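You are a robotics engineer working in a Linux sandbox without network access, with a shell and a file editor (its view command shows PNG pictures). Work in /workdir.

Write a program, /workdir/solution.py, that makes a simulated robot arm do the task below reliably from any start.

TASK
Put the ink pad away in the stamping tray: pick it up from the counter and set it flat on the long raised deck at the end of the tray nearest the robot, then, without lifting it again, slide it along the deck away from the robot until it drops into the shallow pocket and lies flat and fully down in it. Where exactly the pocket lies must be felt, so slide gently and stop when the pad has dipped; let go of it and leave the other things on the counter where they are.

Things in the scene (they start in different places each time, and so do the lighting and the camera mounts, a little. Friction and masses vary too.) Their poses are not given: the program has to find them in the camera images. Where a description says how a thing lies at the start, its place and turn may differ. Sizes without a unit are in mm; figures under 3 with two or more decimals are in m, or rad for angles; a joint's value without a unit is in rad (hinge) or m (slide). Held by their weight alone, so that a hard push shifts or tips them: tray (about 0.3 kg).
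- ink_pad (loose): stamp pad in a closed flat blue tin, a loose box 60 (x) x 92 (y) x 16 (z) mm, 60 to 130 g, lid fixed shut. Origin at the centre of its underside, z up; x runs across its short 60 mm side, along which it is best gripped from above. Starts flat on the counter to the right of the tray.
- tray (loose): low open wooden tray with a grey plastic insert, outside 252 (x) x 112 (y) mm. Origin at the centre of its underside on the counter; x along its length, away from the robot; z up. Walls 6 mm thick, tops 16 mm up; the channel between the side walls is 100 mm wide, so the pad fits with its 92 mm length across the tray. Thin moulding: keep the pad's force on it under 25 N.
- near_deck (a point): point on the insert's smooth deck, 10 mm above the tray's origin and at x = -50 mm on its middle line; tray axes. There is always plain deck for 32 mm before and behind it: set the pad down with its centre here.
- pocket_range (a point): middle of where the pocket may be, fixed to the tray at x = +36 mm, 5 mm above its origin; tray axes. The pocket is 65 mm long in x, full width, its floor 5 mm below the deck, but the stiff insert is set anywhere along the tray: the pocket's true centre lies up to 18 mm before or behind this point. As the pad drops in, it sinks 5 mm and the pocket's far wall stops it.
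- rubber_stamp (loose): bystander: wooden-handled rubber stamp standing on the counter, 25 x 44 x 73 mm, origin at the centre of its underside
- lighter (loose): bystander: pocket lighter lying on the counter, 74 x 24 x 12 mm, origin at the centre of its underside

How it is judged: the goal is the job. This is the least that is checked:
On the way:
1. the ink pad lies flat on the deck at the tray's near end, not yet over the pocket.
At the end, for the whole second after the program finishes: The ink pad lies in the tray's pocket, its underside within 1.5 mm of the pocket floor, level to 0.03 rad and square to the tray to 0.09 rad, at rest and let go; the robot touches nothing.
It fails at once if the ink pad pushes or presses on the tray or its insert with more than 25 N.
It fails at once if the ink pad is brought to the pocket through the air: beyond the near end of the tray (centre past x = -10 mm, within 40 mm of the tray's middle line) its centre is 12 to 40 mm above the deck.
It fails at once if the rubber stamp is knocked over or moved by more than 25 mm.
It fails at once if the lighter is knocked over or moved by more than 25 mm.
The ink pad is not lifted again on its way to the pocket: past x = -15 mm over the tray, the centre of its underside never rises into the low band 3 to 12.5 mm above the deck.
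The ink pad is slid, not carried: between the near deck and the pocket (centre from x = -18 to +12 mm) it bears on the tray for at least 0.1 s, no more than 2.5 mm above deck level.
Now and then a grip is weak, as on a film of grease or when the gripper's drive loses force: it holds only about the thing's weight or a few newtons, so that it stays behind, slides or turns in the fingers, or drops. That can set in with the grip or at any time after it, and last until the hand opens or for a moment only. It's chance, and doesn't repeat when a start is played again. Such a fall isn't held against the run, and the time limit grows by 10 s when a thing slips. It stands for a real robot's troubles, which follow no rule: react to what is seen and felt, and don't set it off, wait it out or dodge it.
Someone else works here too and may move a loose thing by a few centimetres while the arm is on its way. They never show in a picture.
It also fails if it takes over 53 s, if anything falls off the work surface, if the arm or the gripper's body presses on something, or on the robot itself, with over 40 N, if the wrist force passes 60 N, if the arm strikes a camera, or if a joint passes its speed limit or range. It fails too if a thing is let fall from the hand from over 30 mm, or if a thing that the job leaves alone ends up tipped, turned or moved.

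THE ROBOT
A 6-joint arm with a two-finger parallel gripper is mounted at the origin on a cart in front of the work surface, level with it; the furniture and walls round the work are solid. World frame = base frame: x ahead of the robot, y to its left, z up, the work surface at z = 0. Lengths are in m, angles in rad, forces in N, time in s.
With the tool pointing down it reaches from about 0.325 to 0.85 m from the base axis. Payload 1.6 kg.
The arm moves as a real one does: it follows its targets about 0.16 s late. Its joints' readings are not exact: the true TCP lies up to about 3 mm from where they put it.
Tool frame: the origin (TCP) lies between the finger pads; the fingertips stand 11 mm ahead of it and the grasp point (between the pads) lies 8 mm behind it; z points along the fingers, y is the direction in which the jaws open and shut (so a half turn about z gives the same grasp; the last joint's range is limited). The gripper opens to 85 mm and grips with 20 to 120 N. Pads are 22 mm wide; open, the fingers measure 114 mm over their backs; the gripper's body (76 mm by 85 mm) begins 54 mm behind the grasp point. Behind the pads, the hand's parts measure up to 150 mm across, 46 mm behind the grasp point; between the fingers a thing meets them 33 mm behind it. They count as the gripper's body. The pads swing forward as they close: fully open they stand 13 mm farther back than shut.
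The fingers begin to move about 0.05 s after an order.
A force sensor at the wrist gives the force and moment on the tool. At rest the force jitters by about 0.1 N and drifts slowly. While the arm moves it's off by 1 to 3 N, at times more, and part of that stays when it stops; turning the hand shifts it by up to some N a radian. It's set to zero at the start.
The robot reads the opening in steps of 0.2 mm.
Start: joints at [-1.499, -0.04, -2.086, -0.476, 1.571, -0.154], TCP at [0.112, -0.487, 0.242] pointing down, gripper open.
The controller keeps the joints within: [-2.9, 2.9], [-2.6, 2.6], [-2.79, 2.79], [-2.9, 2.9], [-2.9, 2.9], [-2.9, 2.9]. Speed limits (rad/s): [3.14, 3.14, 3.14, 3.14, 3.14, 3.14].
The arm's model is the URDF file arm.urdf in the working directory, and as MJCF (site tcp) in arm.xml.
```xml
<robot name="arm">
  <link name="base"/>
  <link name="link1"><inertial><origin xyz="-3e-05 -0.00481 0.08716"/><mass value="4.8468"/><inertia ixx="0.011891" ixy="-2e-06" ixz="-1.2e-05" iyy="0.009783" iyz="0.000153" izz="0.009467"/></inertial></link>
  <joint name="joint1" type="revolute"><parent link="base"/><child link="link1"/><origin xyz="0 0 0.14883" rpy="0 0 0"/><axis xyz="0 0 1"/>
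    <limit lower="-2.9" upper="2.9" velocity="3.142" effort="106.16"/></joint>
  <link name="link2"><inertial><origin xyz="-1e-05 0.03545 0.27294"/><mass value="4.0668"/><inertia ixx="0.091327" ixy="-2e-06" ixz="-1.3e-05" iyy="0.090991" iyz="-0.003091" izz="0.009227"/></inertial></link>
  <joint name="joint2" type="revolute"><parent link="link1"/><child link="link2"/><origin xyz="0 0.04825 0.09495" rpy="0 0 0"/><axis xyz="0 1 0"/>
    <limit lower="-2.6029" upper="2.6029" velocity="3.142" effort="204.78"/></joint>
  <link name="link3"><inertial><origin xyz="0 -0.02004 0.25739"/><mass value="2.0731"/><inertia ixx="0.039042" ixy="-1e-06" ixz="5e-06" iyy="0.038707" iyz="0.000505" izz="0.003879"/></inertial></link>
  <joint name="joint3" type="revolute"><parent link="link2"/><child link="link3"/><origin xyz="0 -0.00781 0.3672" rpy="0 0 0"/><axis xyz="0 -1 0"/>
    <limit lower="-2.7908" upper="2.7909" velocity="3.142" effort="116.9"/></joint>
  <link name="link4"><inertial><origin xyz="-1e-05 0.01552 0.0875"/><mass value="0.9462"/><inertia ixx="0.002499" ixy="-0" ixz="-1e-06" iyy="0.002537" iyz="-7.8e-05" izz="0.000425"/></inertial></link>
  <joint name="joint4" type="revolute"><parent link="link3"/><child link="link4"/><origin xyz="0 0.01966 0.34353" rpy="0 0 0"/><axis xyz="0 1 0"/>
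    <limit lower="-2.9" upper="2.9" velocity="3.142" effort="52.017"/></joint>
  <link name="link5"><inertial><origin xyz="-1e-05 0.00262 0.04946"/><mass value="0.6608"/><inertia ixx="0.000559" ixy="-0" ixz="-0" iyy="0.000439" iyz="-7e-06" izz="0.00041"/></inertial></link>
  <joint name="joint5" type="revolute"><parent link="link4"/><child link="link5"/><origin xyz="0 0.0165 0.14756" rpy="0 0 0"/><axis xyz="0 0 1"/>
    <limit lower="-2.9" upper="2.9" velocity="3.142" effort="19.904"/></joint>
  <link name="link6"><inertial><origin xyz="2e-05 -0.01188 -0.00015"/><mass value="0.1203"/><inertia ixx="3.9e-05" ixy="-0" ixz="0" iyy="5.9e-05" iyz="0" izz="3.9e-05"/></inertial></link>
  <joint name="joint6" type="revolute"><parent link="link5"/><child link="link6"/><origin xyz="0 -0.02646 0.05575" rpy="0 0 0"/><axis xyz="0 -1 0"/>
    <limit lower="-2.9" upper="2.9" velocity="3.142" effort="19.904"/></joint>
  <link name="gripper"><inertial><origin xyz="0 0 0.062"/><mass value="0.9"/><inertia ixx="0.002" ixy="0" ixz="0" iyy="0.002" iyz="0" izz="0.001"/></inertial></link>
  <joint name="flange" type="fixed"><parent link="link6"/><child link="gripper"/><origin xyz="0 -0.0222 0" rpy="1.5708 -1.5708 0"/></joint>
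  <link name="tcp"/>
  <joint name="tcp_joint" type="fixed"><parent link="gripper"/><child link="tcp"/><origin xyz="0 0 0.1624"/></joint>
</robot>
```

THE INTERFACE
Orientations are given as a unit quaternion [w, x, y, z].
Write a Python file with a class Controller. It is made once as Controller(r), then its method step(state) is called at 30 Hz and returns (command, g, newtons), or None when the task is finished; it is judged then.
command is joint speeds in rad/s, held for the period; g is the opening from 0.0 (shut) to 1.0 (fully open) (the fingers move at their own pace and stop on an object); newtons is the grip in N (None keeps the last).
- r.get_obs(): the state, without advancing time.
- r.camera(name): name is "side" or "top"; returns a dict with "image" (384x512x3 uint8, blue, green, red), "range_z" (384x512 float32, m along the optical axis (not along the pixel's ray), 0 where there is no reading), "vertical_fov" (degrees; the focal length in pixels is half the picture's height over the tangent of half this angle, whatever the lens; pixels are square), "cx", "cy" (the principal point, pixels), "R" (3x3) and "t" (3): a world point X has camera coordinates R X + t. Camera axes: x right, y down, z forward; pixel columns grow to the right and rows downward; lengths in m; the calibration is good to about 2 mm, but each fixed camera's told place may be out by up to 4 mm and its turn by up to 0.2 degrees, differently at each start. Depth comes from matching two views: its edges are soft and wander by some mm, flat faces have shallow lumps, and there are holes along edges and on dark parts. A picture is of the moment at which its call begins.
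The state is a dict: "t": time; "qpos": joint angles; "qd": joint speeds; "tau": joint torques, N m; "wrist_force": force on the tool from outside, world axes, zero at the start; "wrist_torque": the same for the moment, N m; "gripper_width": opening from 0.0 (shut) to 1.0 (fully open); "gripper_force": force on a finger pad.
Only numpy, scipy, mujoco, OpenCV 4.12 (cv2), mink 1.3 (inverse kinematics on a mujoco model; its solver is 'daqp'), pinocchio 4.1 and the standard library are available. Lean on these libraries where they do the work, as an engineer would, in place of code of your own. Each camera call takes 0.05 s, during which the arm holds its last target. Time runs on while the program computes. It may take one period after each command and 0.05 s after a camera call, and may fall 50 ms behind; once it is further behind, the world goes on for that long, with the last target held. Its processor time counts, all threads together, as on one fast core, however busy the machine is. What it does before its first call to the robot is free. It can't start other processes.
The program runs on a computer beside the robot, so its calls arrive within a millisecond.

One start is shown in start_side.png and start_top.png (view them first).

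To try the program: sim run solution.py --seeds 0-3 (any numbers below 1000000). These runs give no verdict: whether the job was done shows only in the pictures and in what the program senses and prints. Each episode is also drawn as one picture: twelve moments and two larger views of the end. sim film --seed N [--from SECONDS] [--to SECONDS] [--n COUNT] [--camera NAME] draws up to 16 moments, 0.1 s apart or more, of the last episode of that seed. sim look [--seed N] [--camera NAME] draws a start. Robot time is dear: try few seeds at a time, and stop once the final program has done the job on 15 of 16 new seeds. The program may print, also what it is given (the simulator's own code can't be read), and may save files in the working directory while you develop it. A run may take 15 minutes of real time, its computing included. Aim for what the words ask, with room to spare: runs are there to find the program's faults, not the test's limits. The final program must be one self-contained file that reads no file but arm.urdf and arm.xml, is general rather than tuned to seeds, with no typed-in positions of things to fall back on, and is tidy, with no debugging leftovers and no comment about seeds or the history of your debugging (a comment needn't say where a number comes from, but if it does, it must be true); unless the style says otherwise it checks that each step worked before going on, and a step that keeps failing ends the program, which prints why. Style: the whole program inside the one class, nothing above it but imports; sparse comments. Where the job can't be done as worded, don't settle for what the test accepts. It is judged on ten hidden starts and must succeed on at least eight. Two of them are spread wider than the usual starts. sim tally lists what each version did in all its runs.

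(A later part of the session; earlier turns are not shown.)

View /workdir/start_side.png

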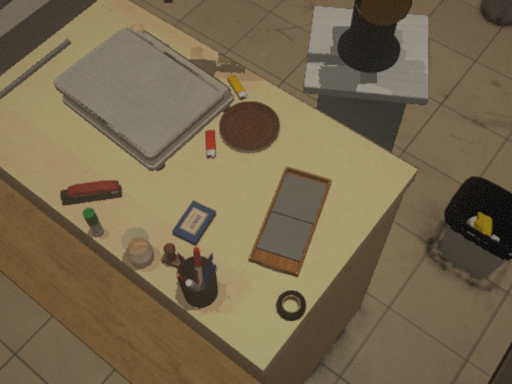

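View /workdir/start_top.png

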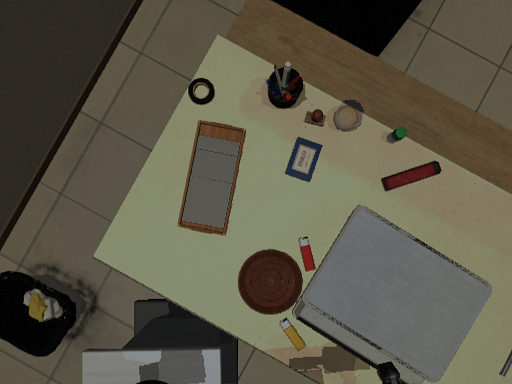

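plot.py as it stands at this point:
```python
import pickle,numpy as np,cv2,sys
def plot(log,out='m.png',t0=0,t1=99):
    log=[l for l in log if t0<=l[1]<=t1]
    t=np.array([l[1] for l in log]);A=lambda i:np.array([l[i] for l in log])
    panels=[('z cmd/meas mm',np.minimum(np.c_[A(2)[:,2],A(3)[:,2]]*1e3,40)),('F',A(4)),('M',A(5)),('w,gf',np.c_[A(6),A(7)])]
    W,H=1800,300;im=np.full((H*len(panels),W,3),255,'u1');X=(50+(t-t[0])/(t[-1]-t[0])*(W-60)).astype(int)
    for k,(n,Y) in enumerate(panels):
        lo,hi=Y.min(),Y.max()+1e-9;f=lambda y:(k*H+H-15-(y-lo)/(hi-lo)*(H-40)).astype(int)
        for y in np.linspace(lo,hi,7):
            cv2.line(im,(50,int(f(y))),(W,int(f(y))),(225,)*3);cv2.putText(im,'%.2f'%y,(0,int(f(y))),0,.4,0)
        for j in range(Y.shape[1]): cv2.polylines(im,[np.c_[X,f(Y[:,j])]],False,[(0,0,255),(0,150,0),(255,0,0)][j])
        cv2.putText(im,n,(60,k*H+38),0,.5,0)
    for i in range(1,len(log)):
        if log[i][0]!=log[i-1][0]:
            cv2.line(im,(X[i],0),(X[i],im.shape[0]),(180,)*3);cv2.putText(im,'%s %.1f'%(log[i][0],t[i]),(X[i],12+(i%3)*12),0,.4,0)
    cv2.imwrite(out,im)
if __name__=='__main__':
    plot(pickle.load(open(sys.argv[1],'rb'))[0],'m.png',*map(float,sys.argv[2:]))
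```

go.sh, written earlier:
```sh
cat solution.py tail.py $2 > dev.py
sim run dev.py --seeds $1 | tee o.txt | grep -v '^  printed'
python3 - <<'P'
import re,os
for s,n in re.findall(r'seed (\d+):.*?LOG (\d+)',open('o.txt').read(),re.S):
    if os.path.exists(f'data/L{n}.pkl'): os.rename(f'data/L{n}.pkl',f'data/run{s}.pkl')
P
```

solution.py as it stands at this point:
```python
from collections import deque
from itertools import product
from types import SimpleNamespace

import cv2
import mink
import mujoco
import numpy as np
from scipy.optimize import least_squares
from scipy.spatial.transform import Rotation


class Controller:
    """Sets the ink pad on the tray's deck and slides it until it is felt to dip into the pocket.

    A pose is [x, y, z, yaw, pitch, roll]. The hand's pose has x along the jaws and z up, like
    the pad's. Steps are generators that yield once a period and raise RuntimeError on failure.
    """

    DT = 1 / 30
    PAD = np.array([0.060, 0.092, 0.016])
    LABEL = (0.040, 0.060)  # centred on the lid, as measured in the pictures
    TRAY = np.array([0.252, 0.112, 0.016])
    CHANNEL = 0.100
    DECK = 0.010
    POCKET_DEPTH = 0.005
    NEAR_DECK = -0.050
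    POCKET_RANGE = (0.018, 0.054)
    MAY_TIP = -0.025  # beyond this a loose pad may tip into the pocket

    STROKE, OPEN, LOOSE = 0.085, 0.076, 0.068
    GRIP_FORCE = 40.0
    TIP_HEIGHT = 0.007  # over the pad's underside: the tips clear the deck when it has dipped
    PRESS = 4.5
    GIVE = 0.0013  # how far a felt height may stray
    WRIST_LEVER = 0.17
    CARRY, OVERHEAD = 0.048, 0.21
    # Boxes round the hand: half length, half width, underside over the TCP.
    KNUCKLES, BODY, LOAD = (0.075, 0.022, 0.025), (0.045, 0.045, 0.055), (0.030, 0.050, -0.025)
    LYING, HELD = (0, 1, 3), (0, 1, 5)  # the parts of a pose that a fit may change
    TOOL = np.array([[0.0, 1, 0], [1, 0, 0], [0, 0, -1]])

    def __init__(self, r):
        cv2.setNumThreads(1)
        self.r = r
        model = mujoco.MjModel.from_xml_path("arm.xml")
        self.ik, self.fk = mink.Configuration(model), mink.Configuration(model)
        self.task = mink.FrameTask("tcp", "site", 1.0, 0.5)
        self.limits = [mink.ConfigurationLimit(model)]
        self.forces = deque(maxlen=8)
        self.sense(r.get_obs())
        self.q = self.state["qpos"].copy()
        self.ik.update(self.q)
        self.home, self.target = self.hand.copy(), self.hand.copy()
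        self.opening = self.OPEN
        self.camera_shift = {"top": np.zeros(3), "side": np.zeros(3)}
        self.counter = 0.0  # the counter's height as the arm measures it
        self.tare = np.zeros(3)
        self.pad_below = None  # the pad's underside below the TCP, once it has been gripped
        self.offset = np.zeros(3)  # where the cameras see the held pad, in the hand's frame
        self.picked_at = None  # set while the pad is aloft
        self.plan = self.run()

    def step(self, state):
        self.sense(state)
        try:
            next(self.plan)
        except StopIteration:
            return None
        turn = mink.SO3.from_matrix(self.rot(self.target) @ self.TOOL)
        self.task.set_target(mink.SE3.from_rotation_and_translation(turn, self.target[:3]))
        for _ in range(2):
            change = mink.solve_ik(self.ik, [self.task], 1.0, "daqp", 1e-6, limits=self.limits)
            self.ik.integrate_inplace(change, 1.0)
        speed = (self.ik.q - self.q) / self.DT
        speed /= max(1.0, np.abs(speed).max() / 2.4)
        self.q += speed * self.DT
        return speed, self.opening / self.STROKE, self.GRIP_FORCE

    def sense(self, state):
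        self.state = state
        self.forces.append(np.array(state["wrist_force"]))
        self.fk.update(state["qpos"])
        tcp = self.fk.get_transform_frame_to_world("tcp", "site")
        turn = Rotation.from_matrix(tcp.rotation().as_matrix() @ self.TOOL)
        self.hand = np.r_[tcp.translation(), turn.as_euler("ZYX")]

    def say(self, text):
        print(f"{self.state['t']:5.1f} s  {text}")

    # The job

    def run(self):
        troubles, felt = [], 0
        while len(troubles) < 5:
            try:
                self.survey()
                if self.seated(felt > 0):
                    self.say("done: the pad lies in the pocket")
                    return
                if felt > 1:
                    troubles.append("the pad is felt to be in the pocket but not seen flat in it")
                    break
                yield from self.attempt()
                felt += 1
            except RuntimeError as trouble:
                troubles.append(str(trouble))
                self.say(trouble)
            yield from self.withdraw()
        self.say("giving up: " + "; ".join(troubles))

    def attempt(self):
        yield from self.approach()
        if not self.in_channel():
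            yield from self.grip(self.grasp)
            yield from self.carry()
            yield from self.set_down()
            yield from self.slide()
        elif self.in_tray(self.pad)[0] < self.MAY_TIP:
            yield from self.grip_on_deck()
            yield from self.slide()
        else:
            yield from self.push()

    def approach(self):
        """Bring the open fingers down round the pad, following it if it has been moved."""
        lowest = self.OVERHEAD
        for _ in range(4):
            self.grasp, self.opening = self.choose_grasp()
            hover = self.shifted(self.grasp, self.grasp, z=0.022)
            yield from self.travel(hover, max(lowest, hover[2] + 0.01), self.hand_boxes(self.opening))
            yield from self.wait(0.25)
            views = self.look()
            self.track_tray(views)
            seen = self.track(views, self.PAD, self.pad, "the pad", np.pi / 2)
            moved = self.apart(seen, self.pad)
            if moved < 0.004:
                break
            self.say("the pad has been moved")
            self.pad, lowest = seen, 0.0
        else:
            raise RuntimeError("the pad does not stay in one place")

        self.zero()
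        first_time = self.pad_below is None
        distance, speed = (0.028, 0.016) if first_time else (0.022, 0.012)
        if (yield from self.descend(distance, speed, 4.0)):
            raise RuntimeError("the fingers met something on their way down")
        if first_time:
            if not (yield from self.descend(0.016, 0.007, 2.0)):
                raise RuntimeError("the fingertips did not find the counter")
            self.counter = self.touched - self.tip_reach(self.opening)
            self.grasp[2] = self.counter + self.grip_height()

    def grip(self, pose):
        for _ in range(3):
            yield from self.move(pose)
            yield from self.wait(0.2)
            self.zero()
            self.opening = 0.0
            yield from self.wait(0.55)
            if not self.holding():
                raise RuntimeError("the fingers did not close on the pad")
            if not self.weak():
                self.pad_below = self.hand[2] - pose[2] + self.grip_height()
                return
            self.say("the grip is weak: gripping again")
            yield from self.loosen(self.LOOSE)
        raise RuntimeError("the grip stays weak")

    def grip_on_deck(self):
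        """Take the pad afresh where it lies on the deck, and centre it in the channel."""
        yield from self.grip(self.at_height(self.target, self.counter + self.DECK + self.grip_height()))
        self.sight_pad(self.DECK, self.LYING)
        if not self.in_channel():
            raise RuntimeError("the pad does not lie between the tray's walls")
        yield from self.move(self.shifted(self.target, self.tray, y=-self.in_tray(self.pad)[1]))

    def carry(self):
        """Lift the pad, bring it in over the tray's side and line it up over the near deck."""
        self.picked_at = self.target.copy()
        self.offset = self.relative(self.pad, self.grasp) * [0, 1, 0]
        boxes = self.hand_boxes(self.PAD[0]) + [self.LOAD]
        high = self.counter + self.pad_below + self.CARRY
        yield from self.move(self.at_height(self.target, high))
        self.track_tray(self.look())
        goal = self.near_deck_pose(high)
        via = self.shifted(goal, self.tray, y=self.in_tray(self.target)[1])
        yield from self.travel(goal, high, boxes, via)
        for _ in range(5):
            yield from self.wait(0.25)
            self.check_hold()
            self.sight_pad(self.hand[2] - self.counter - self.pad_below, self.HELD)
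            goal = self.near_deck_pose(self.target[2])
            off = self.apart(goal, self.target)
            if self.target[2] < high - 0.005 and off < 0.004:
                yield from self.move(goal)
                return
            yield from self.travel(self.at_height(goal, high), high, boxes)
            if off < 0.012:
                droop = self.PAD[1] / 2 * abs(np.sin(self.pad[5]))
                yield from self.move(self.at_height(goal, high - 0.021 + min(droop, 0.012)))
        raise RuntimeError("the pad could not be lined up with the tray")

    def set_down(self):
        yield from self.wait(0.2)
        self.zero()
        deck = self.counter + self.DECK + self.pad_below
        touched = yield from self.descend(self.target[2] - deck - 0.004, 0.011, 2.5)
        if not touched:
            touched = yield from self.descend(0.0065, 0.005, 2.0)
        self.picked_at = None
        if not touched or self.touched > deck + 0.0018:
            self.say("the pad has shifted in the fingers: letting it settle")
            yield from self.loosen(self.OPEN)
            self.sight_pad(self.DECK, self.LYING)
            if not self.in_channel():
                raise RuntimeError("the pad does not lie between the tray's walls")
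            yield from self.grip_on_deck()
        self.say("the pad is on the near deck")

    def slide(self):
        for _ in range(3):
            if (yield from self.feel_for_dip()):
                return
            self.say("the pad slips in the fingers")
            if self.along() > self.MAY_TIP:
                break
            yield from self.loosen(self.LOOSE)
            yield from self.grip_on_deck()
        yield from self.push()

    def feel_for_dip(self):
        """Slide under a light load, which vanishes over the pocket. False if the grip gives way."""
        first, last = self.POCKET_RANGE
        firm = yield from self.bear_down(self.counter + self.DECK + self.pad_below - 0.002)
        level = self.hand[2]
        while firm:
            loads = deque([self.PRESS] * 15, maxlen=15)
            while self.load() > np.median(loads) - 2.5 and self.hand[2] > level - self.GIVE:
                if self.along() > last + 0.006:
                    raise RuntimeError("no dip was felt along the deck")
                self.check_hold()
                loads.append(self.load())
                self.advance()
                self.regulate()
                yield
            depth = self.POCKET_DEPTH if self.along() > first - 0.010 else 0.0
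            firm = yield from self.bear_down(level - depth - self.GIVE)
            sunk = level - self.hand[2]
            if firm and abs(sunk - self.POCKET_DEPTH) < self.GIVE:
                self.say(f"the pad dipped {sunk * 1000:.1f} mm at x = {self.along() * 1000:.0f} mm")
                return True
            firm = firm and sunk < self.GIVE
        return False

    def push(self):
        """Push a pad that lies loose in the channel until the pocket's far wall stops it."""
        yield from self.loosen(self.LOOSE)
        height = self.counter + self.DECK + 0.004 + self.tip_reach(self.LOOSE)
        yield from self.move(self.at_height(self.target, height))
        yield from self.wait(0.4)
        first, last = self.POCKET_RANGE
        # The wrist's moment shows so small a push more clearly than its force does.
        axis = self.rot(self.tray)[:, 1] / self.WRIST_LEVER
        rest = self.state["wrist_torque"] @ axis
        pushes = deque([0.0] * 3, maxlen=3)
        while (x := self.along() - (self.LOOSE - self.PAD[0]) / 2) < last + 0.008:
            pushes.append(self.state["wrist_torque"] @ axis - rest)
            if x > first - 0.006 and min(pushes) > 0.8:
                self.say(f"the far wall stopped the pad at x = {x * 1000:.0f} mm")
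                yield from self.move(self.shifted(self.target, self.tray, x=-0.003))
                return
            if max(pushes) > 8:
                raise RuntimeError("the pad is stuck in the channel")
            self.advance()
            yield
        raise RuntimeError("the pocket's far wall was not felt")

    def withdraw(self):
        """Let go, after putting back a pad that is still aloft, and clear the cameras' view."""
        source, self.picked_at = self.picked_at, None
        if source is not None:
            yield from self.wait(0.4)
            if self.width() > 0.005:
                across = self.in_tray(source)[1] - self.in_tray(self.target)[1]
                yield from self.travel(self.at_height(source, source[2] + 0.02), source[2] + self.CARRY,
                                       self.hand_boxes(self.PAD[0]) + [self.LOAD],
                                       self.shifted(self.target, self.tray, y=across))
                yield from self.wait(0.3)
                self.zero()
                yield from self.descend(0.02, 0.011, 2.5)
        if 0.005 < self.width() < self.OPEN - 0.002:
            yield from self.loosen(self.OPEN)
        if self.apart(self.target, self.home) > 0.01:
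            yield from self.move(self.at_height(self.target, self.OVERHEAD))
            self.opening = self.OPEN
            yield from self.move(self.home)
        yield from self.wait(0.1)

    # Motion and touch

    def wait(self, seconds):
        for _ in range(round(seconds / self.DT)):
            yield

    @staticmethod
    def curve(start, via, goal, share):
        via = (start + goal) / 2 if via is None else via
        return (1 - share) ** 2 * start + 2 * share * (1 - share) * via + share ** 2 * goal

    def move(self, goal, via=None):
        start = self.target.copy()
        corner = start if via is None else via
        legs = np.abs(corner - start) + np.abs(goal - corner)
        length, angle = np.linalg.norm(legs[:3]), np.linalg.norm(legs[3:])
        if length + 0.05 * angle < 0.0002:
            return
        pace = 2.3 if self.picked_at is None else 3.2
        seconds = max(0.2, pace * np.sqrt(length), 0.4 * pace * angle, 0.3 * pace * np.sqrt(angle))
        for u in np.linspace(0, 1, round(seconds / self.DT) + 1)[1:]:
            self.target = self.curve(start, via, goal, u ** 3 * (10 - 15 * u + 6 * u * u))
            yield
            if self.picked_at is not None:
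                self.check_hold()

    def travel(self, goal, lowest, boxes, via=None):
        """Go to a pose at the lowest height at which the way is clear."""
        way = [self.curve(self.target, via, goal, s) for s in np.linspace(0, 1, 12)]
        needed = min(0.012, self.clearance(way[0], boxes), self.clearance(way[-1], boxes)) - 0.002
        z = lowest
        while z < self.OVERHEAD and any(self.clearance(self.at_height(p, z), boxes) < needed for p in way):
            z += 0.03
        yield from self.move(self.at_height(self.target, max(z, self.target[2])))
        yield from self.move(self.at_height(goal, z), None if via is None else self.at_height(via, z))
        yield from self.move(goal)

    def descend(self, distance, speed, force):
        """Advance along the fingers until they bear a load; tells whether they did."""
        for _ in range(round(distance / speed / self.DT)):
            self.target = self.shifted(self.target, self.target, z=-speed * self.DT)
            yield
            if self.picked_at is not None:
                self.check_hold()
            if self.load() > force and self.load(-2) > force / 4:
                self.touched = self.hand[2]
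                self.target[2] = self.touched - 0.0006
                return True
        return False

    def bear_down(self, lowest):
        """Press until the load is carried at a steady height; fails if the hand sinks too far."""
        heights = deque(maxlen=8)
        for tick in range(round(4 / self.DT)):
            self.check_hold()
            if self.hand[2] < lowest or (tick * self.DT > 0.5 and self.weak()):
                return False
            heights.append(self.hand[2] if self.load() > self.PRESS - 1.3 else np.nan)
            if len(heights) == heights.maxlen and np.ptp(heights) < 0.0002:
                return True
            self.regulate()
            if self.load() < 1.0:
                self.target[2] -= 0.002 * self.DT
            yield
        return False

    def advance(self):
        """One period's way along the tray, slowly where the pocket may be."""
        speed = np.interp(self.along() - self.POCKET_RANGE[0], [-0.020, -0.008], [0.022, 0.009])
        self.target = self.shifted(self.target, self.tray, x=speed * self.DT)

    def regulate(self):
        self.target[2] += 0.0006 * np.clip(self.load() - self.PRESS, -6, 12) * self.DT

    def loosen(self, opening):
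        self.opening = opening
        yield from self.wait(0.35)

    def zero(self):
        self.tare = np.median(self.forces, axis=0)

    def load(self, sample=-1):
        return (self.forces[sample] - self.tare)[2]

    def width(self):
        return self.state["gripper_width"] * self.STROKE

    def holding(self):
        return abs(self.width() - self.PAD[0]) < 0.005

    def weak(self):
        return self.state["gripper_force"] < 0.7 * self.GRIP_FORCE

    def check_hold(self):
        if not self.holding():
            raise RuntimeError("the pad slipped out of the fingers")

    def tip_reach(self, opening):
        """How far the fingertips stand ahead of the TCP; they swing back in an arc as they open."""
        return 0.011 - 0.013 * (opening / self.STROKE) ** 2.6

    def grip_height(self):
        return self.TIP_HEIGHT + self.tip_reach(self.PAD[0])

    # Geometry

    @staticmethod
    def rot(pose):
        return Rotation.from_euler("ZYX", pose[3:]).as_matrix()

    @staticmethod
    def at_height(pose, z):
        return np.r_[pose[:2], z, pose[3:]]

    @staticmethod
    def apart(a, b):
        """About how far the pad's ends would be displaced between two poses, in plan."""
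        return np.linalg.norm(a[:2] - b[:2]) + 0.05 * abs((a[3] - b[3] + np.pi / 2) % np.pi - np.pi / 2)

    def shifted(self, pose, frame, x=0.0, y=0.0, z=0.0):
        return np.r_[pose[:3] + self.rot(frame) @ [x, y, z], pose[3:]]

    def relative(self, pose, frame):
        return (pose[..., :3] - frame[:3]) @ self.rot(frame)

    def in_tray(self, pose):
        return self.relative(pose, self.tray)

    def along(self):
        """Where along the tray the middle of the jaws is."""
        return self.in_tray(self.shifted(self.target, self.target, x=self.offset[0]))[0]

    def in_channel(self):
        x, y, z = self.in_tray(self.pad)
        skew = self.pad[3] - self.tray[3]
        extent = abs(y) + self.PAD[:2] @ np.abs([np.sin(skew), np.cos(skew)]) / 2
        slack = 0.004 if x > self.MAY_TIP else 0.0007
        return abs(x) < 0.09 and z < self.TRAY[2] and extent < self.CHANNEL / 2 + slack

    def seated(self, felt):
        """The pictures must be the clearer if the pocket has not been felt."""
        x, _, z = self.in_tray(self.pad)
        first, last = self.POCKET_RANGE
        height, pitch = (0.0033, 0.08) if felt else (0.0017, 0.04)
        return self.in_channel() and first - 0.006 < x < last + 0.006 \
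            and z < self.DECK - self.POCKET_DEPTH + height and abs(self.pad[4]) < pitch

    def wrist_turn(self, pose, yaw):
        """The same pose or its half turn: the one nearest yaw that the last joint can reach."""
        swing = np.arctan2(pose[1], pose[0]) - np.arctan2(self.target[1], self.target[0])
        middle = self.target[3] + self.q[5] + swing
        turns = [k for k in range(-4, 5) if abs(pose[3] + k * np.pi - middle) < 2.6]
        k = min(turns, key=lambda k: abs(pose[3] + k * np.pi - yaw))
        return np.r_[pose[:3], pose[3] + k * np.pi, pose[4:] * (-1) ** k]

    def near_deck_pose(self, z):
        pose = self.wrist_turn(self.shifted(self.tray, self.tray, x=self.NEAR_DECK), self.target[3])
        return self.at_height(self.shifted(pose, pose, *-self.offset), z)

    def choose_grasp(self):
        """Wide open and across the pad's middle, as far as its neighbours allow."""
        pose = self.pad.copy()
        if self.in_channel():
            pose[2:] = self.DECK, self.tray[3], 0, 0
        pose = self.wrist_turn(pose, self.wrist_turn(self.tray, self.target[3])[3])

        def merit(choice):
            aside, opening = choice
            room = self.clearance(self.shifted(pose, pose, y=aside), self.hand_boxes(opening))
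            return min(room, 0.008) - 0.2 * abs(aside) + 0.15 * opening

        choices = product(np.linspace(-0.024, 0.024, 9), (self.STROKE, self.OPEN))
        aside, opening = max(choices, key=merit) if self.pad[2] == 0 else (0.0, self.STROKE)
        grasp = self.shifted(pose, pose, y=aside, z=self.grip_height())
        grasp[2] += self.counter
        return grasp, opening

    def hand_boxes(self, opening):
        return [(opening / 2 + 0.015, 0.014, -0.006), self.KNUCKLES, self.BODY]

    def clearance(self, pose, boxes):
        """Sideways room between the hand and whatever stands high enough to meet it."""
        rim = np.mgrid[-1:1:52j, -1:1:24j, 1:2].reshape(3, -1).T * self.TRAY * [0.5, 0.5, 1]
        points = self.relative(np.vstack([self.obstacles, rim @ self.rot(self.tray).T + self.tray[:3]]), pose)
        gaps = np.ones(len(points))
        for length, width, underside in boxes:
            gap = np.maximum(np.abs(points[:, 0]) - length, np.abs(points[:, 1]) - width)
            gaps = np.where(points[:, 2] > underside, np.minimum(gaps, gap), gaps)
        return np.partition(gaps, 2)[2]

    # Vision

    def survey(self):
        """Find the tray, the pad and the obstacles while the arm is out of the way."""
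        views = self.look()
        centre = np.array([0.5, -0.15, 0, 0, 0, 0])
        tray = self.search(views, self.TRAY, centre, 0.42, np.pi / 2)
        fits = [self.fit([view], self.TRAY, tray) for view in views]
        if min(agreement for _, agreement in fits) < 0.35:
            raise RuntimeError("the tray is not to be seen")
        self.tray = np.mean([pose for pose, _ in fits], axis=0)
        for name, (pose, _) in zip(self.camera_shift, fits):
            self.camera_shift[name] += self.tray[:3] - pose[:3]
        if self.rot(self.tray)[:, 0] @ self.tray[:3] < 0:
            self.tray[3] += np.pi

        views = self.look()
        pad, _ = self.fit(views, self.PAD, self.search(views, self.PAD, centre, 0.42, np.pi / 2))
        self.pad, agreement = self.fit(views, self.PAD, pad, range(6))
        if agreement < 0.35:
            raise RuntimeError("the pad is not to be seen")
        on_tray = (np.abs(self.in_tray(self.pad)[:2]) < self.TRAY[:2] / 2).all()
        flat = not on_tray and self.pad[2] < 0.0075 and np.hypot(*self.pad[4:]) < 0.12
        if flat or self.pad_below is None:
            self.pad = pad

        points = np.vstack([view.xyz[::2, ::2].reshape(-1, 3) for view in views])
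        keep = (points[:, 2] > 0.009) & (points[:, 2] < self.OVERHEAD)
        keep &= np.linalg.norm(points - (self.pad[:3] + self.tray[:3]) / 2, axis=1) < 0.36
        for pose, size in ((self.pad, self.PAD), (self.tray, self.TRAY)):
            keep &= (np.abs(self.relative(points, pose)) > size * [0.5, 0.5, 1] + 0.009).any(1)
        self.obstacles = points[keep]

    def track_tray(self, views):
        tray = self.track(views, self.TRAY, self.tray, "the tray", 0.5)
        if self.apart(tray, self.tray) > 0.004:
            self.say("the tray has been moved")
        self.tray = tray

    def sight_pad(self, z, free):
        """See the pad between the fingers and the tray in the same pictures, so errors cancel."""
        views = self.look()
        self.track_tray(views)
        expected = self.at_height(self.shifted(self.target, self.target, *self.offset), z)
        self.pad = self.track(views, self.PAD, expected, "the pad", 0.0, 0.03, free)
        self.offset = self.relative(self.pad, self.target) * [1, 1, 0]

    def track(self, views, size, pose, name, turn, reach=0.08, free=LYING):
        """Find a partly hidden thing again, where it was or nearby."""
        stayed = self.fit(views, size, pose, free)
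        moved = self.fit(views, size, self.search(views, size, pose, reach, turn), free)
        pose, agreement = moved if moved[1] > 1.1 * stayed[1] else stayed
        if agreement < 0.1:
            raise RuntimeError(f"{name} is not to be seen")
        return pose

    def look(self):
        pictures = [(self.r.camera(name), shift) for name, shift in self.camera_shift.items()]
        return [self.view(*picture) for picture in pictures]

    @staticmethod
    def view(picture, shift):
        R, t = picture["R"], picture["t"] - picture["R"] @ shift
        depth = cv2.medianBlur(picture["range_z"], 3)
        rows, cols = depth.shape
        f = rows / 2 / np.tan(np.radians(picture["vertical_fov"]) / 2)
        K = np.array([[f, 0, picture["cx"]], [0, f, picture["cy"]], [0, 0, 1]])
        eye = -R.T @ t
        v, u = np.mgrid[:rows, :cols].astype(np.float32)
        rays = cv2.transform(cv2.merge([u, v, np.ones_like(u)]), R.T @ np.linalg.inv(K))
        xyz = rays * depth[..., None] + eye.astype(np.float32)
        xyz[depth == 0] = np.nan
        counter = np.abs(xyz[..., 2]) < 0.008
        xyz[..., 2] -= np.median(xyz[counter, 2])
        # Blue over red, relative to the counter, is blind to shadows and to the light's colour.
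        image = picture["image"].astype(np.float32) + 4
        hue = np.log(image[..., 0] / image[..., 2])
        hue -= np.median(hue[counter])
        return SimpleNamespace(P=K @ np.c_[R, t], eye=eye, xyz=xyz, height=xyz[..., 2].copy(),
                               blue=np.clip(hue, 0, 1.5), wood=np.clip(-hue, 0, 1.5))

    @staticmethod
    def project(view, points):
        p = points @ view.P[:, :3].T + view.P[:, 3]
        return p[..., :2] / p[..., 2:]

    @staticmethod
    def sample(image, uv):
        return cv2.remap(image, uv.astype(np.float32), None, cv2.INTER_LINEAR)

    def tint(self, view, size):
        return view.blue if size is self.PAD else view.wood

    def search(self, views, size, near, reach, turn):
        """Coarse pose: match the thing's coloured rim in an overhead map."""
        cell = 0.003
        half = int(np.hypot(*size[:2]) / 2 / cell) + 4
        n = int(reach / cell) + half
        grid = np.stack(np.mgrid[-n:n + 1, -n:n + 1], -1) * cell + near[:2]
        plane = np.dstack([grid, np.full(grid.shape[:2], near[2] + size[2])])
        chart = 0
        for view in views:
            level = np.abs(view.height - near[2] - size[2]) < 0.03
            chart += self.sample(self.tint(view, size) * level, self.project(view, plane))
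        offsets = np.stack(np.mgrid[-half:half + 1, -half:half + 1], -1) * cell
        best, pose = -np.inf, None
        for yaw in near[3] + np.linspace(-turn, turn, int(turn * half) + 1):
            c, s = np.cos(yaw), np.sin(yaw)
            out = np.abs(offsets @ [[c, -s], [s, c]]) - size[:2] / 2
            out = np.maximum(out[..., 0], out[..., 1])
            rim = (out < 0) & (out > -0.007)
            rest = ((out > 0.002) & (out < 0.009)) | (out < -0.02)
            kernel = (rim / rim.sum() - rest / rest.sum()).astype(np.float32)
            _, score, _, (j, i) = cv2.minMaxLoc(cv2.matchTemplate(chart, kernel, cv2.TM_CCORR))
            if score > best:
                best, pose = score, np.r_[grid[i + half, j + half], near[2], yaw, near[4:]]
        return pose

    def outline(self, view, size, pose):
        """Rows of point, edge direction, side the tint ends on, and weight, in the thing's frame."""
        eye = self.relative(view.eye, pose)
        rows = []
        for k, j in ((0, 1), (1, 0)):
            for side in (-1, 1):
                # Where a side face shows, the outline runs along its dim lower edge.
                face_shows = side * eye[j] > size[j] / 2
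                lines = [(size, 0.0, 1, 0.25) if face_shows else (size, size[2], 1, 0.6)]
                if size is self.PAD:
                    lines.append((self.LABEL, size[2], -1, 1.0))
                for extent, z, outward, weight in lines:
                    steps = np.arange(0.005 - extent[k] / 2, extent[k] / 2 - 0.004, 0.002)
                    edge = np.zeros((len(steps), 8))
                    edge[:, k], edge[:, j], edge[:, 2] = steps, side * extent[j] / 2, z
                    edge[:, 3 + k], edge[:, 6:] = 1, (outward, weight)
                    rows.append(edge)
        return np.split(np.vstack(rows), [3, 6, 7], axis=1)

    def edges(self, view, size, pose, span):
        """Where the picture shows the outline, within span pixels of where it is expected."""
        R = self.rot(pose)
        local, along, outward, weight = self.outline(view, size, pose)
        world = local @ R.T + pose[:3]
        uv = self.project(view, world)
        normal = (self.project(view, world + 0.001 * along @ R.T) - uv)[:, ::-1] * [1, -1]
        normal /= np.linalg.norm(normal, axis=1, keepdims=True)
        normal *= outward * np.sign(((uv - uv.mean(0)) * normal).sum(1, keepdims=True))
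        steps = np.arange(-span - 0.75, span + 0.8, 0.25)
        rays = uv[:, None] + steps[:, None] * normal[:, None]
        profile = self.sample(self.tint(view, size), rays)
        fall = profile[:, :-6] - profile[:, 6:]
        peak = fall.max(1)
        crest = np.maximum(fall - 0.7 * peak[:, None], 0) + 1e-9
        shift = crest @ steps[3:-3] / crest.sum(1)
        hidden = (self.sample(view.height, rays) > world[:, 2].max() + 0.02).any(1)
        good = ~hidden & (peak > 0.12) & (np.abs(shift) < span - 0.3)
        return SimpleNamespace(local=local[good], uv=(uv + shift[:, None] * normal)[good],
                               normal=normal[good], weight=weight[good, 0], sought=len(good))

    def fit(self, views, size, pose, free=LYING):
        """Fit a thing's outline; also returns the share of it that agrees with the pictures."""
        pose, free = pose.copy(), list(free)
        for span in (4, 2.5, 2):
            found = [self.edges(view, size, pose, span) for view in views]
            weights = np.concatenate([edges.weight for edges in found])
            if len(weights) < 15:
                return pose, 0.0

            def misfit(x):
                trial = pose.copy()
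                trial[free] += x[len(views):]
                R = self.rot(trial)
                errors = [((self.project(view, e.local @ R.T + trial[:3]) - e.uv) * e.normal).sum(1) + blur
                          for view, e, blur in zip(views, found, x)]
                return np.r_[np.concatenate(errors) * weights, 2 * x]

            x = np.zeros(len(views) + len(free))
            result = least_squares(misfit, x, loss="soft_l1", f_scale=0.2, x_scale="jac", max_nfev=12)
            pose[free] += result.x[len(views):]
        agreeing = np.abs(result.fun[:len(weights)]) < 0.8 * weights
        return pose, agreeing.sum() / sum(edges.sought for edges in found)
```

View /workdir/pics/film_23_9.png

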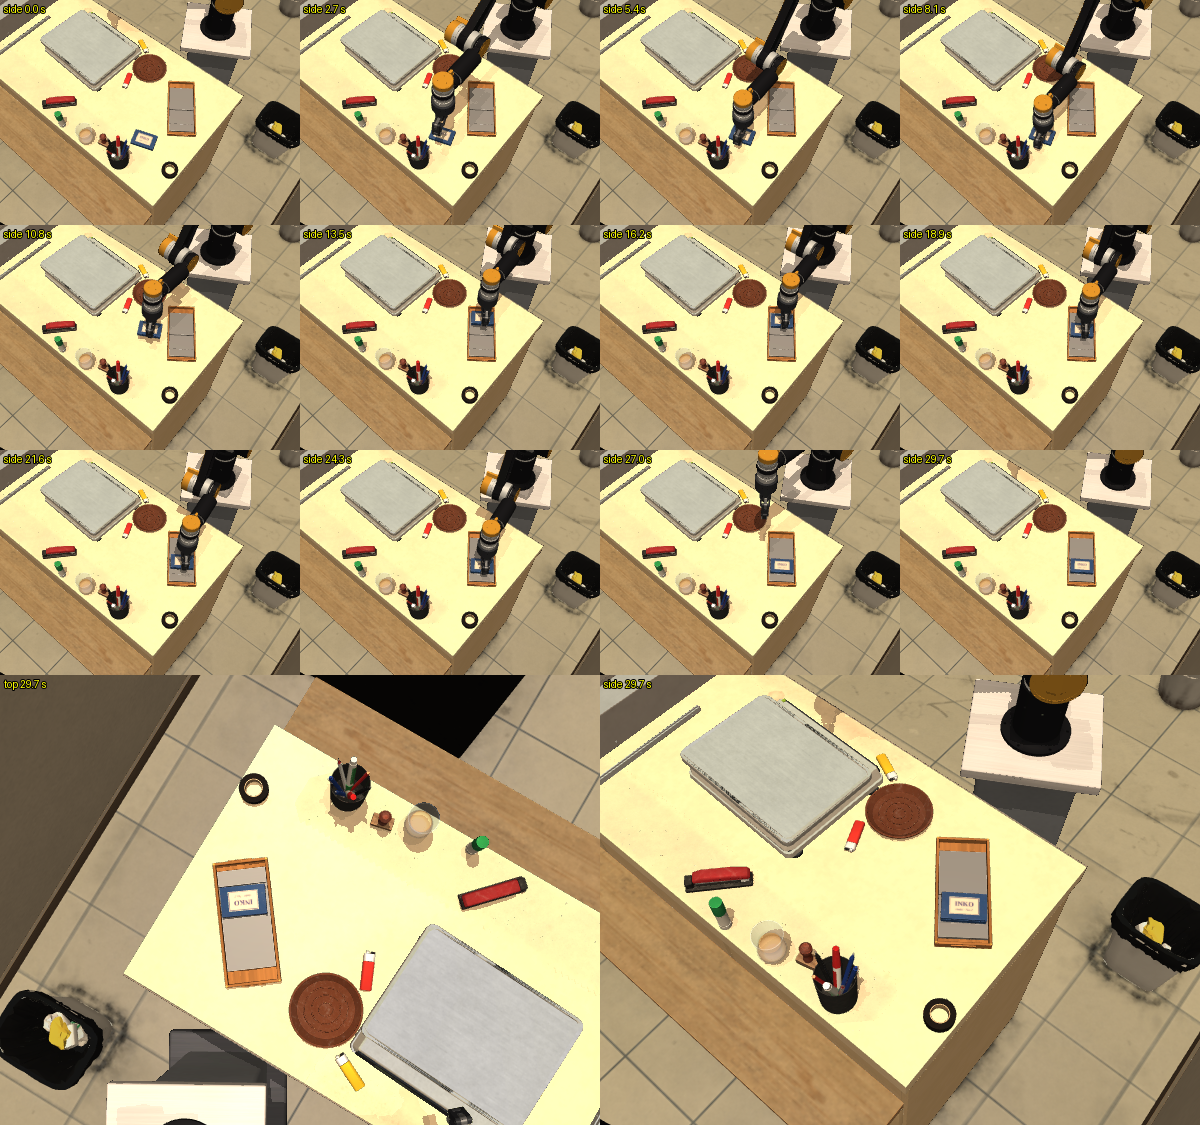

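```bash
cd /workdir; sed -i 's/(0.0033, 0.08) if felt else (0.0017, 0.04)/(0.0037, 0.08) if felt else (0.002, 0.04)/' solution.py
cat > fa.py <<'E'
B2=Controller
class Controller(B2):
    def feel_for_dip(s):
        for _ in super().feel_for_dip():
            if s.along()>-.012: return False
            yield
E
cat > fb.py <<'E'
B2=Controller
class Controller(B2):
    def feel_for_dip(s):
        for _ in super().feel_for_dip():
            if s.along()>.014: raise RuntimeError('TEST abort')
            yield
E
for k in c d; do cat > f$k.py <<E
B2=Controller
class Controller(B2):
    once=False
    def set_down(s):
        if s.once: return (yield from super().set_down())
        s.once=True
        g=s.shifted(s.target,s.tray,y=-.075); g[3]+=$([ $k = c ] && echo 0.15 || echo -1.1)
        yield from s.move(g); yield from s.wait(.2); s.zero()
        yield from s.descend(.03,.012,2.5); s.picked_at=None
        raise RuntimeError('TEST left on wall')
E
done
bash go.sh 10 fa.py; bash go.sh 11 fb.py; bash go.sh 12 fc.py; bash go.sh 13 fd.py; python3 plot.py data/run10.pkl 14 29
```

View /workdir/m.png

```text
seed 10: ran (27.56 s, 0.38 s of it while the program computed)
  peaks (forces smoothed over 0.04 s; joint_speed as a share of its limit): {'wrist_N': 10.38, 'joint_speed': 0.77}
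    LOG 242533
       survey tray [ 542.2 -164.6 -218.2] pad in tray [  46.3 -236.     0. ] skew -1.243 tilt [0. 0.] False
       3.2 the pad [ 0.  -0.1  0. ] [-1.4  0.   0. ] 0.46
       10.5 the pad [-0.1 -3.4  0. ] [  0.    0.  -50.3] 0.30
       11.6 the pad [0.  1.9 0. ] [  0.    0.  -37.5] 0.33
     14.6 s  the pad is on the near deck
       counter -0.7 touch err -0.1
     16.5 s  the pad slips in the fingers
     22.6 s  the far wall stopped the pad at x = 41 mm
       survey tray [ 543.6 -164.8 -219.2] pad in tray [39.2  0.7  5.1] skew 0.001 tilt [-26.8  -2.1] True
     25.9 s  done: the pad lies in the pocket
seed 10 drawn, picture: /workdir/pics/film_24_10.png
1 run
seed 11: ran (34.96 s, 0.81 s of it while the program computed)
  peaks (forces smoothed over 0.04 s; joint_speed as a share of its limit): {'wrist_N': 13.56, 'joint_speed': 0.59}
    LOG 239336
       survey tray [ 502.4 -150.9 -282.4] pad in tray [  85.1 -170.2    0. ] skew -0.126 tilt [0. 0.] False
       3.1 the pad [ 0.  -0.3  0. ] [0.2 0.  0. ] 0.47
       10.4 the pad [ 0.1 -0.   0. ] [  0.    0.  -41.7] 0.39
       11.5 the pad [0.1 1.  0. ] [  0.    0.  -26.8] 0.35
     14.6 s  the pad is on the near deck
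       counter -0.6 touch err -0.1
     18.7 s  TEST abort
       survey tray [ 502.5 -151.  -282.3] pad in tray [13.6  1.1  9.3] skew -0.005 tilt [91.5  1.7] True
       25.0 the pad [-0.4  0.3 -0. ] [-10.7   0.    0. ] 0.38
     30.0 s  the far wall stopped the pad at x = 27 mm
       survey tray [ 504.  -151.3 -283. ] pad in tray [26.1  0.9  6.7] skew -0.002 tilt [-11.3   5.9] True
     33.3 s  done: the pad lies in the pocket
seed 11 drawn, picture: /workdir/pics/film_25_11.png
1 run
seed 12: ran (44.68 s, 0.99 s of it while the program computed)
  peaks (forces smoothed over 0.04 s; joint_speed as a share of its limit): {'wrist_N': 9.49, 'joint_speed': 0.6}
    LOG 256557
       survey tray [ 518.4  -73.2 -201.1] pad in tray [ 161.2 -161.7    0. ] skew -0.107 tilt [0. 0.] False
       3.4 the pad [0.1 0.  0. ] [-4.4  0.   0. ] 0.45
      7.9 s  the grip is weak: gripping again
      9.0 s  the grip is weak: gripping again
       12.9 the pad [ 0.2 -0.4  0. ] [ 0.   0.  38.3] 0.60
       14.0 the pad [-0.2  1.4  0. ] [ 0.   0.  65.6] 0.51
     16.7 s  TEST left on wall
       survey tray [ 518.6  -73.3 -201. ] pad in tray [-45.6 -75.3  12. ] skew 0.105 tilt [-62.7 260.8] False
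       22.9 the pad [ 0.1 -0.2  0. ] [-1.1  0.   0. ] 0.56
       27.6 the pad [-0.5  1.3  0. ] [ 0.  0. 67.] 0.41
       28.6 the pad [0.  0.8 0. ] [ 0.   0.  48.7] 0.43
     31.2 s  the pad has shifted in the fingers: letting it settle
       31.5 the pad [ 0.6 -1.9  0. ] [-2.7  0.   0. ] 0.40
       32.6 the pad [-0.5  0.1  0. ] [-3.8  0.   0. ] 0.40
     33.0 s  the pad is on the near deck
       counter -0.6 touch err 2.4
     39.8 s  the pad dipped 4.9 mm at x = 30 mm
       survey tray [ 518.9  -73.3 -201.2] pad in tray [30.  -0.3  6.3] skew -0.011 tilt [-3.8  3.8] True
     43.0 s  done: the pad lies in the pocket
seed 12 drawn, picture: /workdir/pics/film_26_12.png
1 run
seed 13: ran (44.4 s, 1.02 s of it while the program computed)
  peaks (forces smoothed over 0.04 s; joint_speed as a share of its limit): {'wrist_N': 15.16, 'joint_speed': 0.77}; upsets: ['ink_pad was moved 32 mm at 1.6 s']
    LOG 220379
       survey tray [ 505.3  -91.9 -156.8] pad in tray [ 150.4 -137.2    0. ] skew 0.783 tilt [0. 0.] False
       3.4 the pad [-29.9 -11.3   0. ] [-3.6  0.   0. ] 0.45
      3.4 s  the pad has been moved
       4.7 the pad [ 0.1 -0.4  0. ] [-10.   0.   0.] 0.30
      9.3 s  the grip is weak: gripping again
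       13.1 the pad [1.4 0.7 0. ] [ 0.   0.  14.3] 0.40
       14.2 the pad [-0.3  1.3  0. ] [ 0.  0. 19.] 0.39
     17.4 s  TEST left on wall
       survey tray [ 505.1  -91.9 -156.5] pad in tray [-47.9 -73.7  12.4] skew -1.106 tilt [238.1 131.2] False
       23.5 the pad [ 0.1 -0.3  0.1] [-5.5  0.   0. ] 0.72
       28.6 the pad [0.7 0.8 0. ] [ 0.   0.  45.4] 0.42
       29.7 the pad [-0.2  1.5  0. ] [ 0.   0.  46.5] 0.43
     32.2 s  the pad has shifted in the fingers: letting it settle
       32.5 the pad [ 0.7 -1.9  0. ] [0.4 0.  0. ] 0.39
       33.6 the pad [-0.5  0.   0. ] [-7.3  0.   0. ] 0.37
     34.0 s  the pad is on the near deck
       counter -0.8 touch err 2.4
     39.6 s  the pad dipped 4.9 mm at x = 20 mm
       survey tray [ 505.2  -91.9 -156.5] pad in tray [20.2  0.2  6.2] skew -0.011 tilt [-8.4  3.8] True
     42.8 s  done: the pad lies in the pocket
seed 13 drawn, picture: /workdir/pics/film_27_13.png
1 run
```

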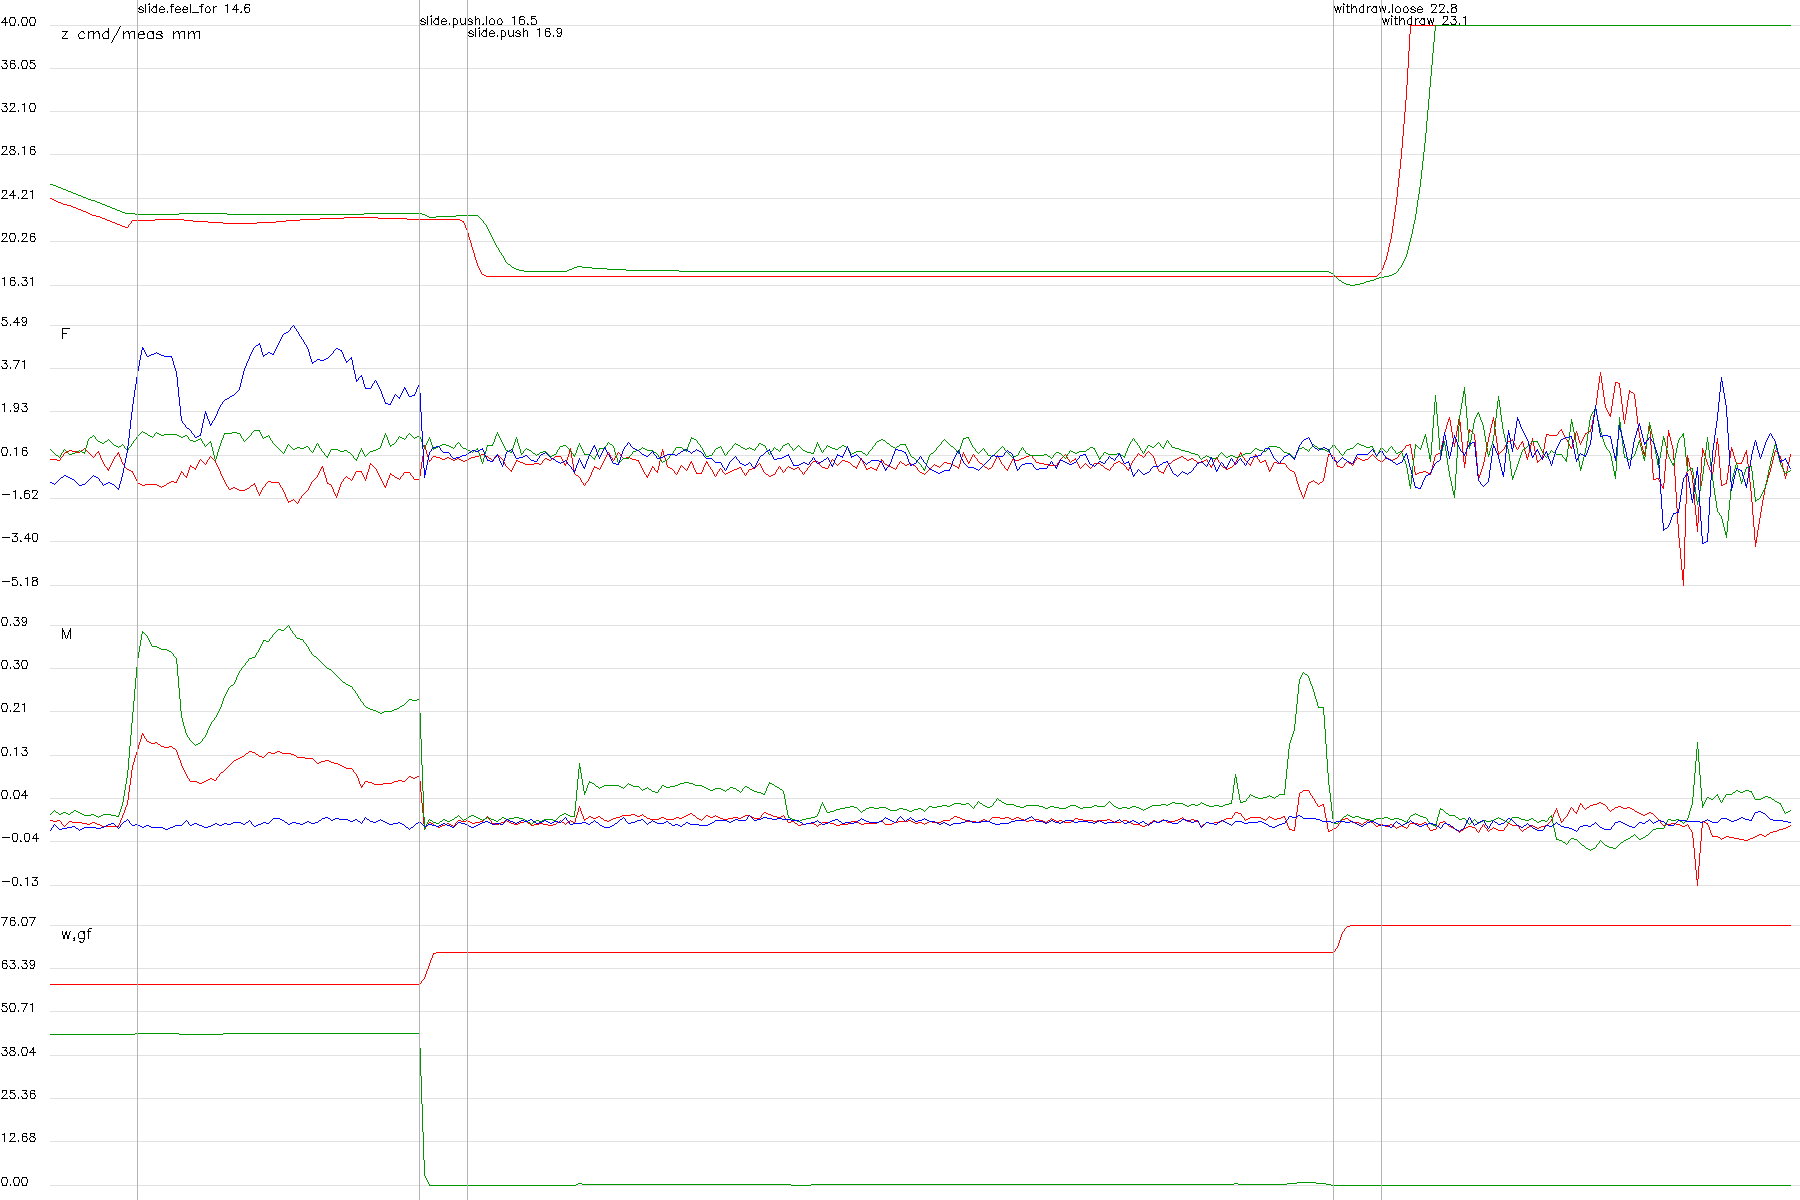

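```bash
cd /workdir; python3 - <<'E'
import pickle
for s,a,b in((6,7,8.9),(12,7.3,10.3),(13,8.7,10.5)):
    L=pickle.load(open(f'data/run{s}.pkl','rb'))[0]
    print(s,' '.join('%.0f/%.0f'%l[6:8] for l in L if a<l[1]<b))
E
```

```text
6 85/0 85/0 85/0 85/0 85/0 85/0 85/0 85/0 84/0 80/0 75/0 70/0 66/0 61/0 59/43 59/43 59/44 59/43 59/43 59/43 59/43 59/34 60/21 60/20 61/0 66/0 68/0 68/0 68/0 68/0 68/0 68/0 68/0 68/0 68/0 68/0 68/0 68/0 68/0 68/0 67/0 62/0 59/44 59/44 59/43 59/43 59/43 59/43 59/43 59/43 59/43 59/43 59/43 59/43 59/43 59/43 59/43
12 85/0 85/0 85/0 85/0 84/0 80/0 75/0 70/0 66/0 61/0 59/44 59/44 59/44 59/44 59/44 59/43 59/44 59/37 60/17 60/17 61/0 66/0 68/0 68/0 68/0 68/0 68/0 68/0 68/0 68/0 68/0 68/0 68/0 68/0 68/0 68/0 67/0 62/0 59/44 59/44 59/44 59/44 59/44 59/44 59/44 59/44 60/19 60/19 60/16 60/16 60/16 60/16 61/0 66/0 68/0 68/0 68/0 68/0 68/0 68/0 68/0 68/0 68/0 68/0 68/0 68/0 68/0 68/0 67/0 62/0 59/44 59/44 59/44 59/44 59/44 59/44 59/44 59/44 59/44 59/44 59/44 59/44 59/44 59/44 59/44 59/44 59/44 59/44 59/44
13 85/0 85/0 85/0 84/0 80/0 75/0 70/0 66/0 61/1 59/44 59/44 59/44 59/44 59/44 59/44 59/44 59/37 60/12 60/4 61/0 66/0 68/0 68/0 68/0 68/0 68/0 68/0 68/0 68/0 68/0 68/0 68/0 68/0 68/0 68/0 67/0 62/0 59/44 59/44 59/44 59/44 59/44 59/44 59/44 59/44 59/44 59/44 59/44 59/44 59/44 59/44 59/44 59/44 59/44
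```

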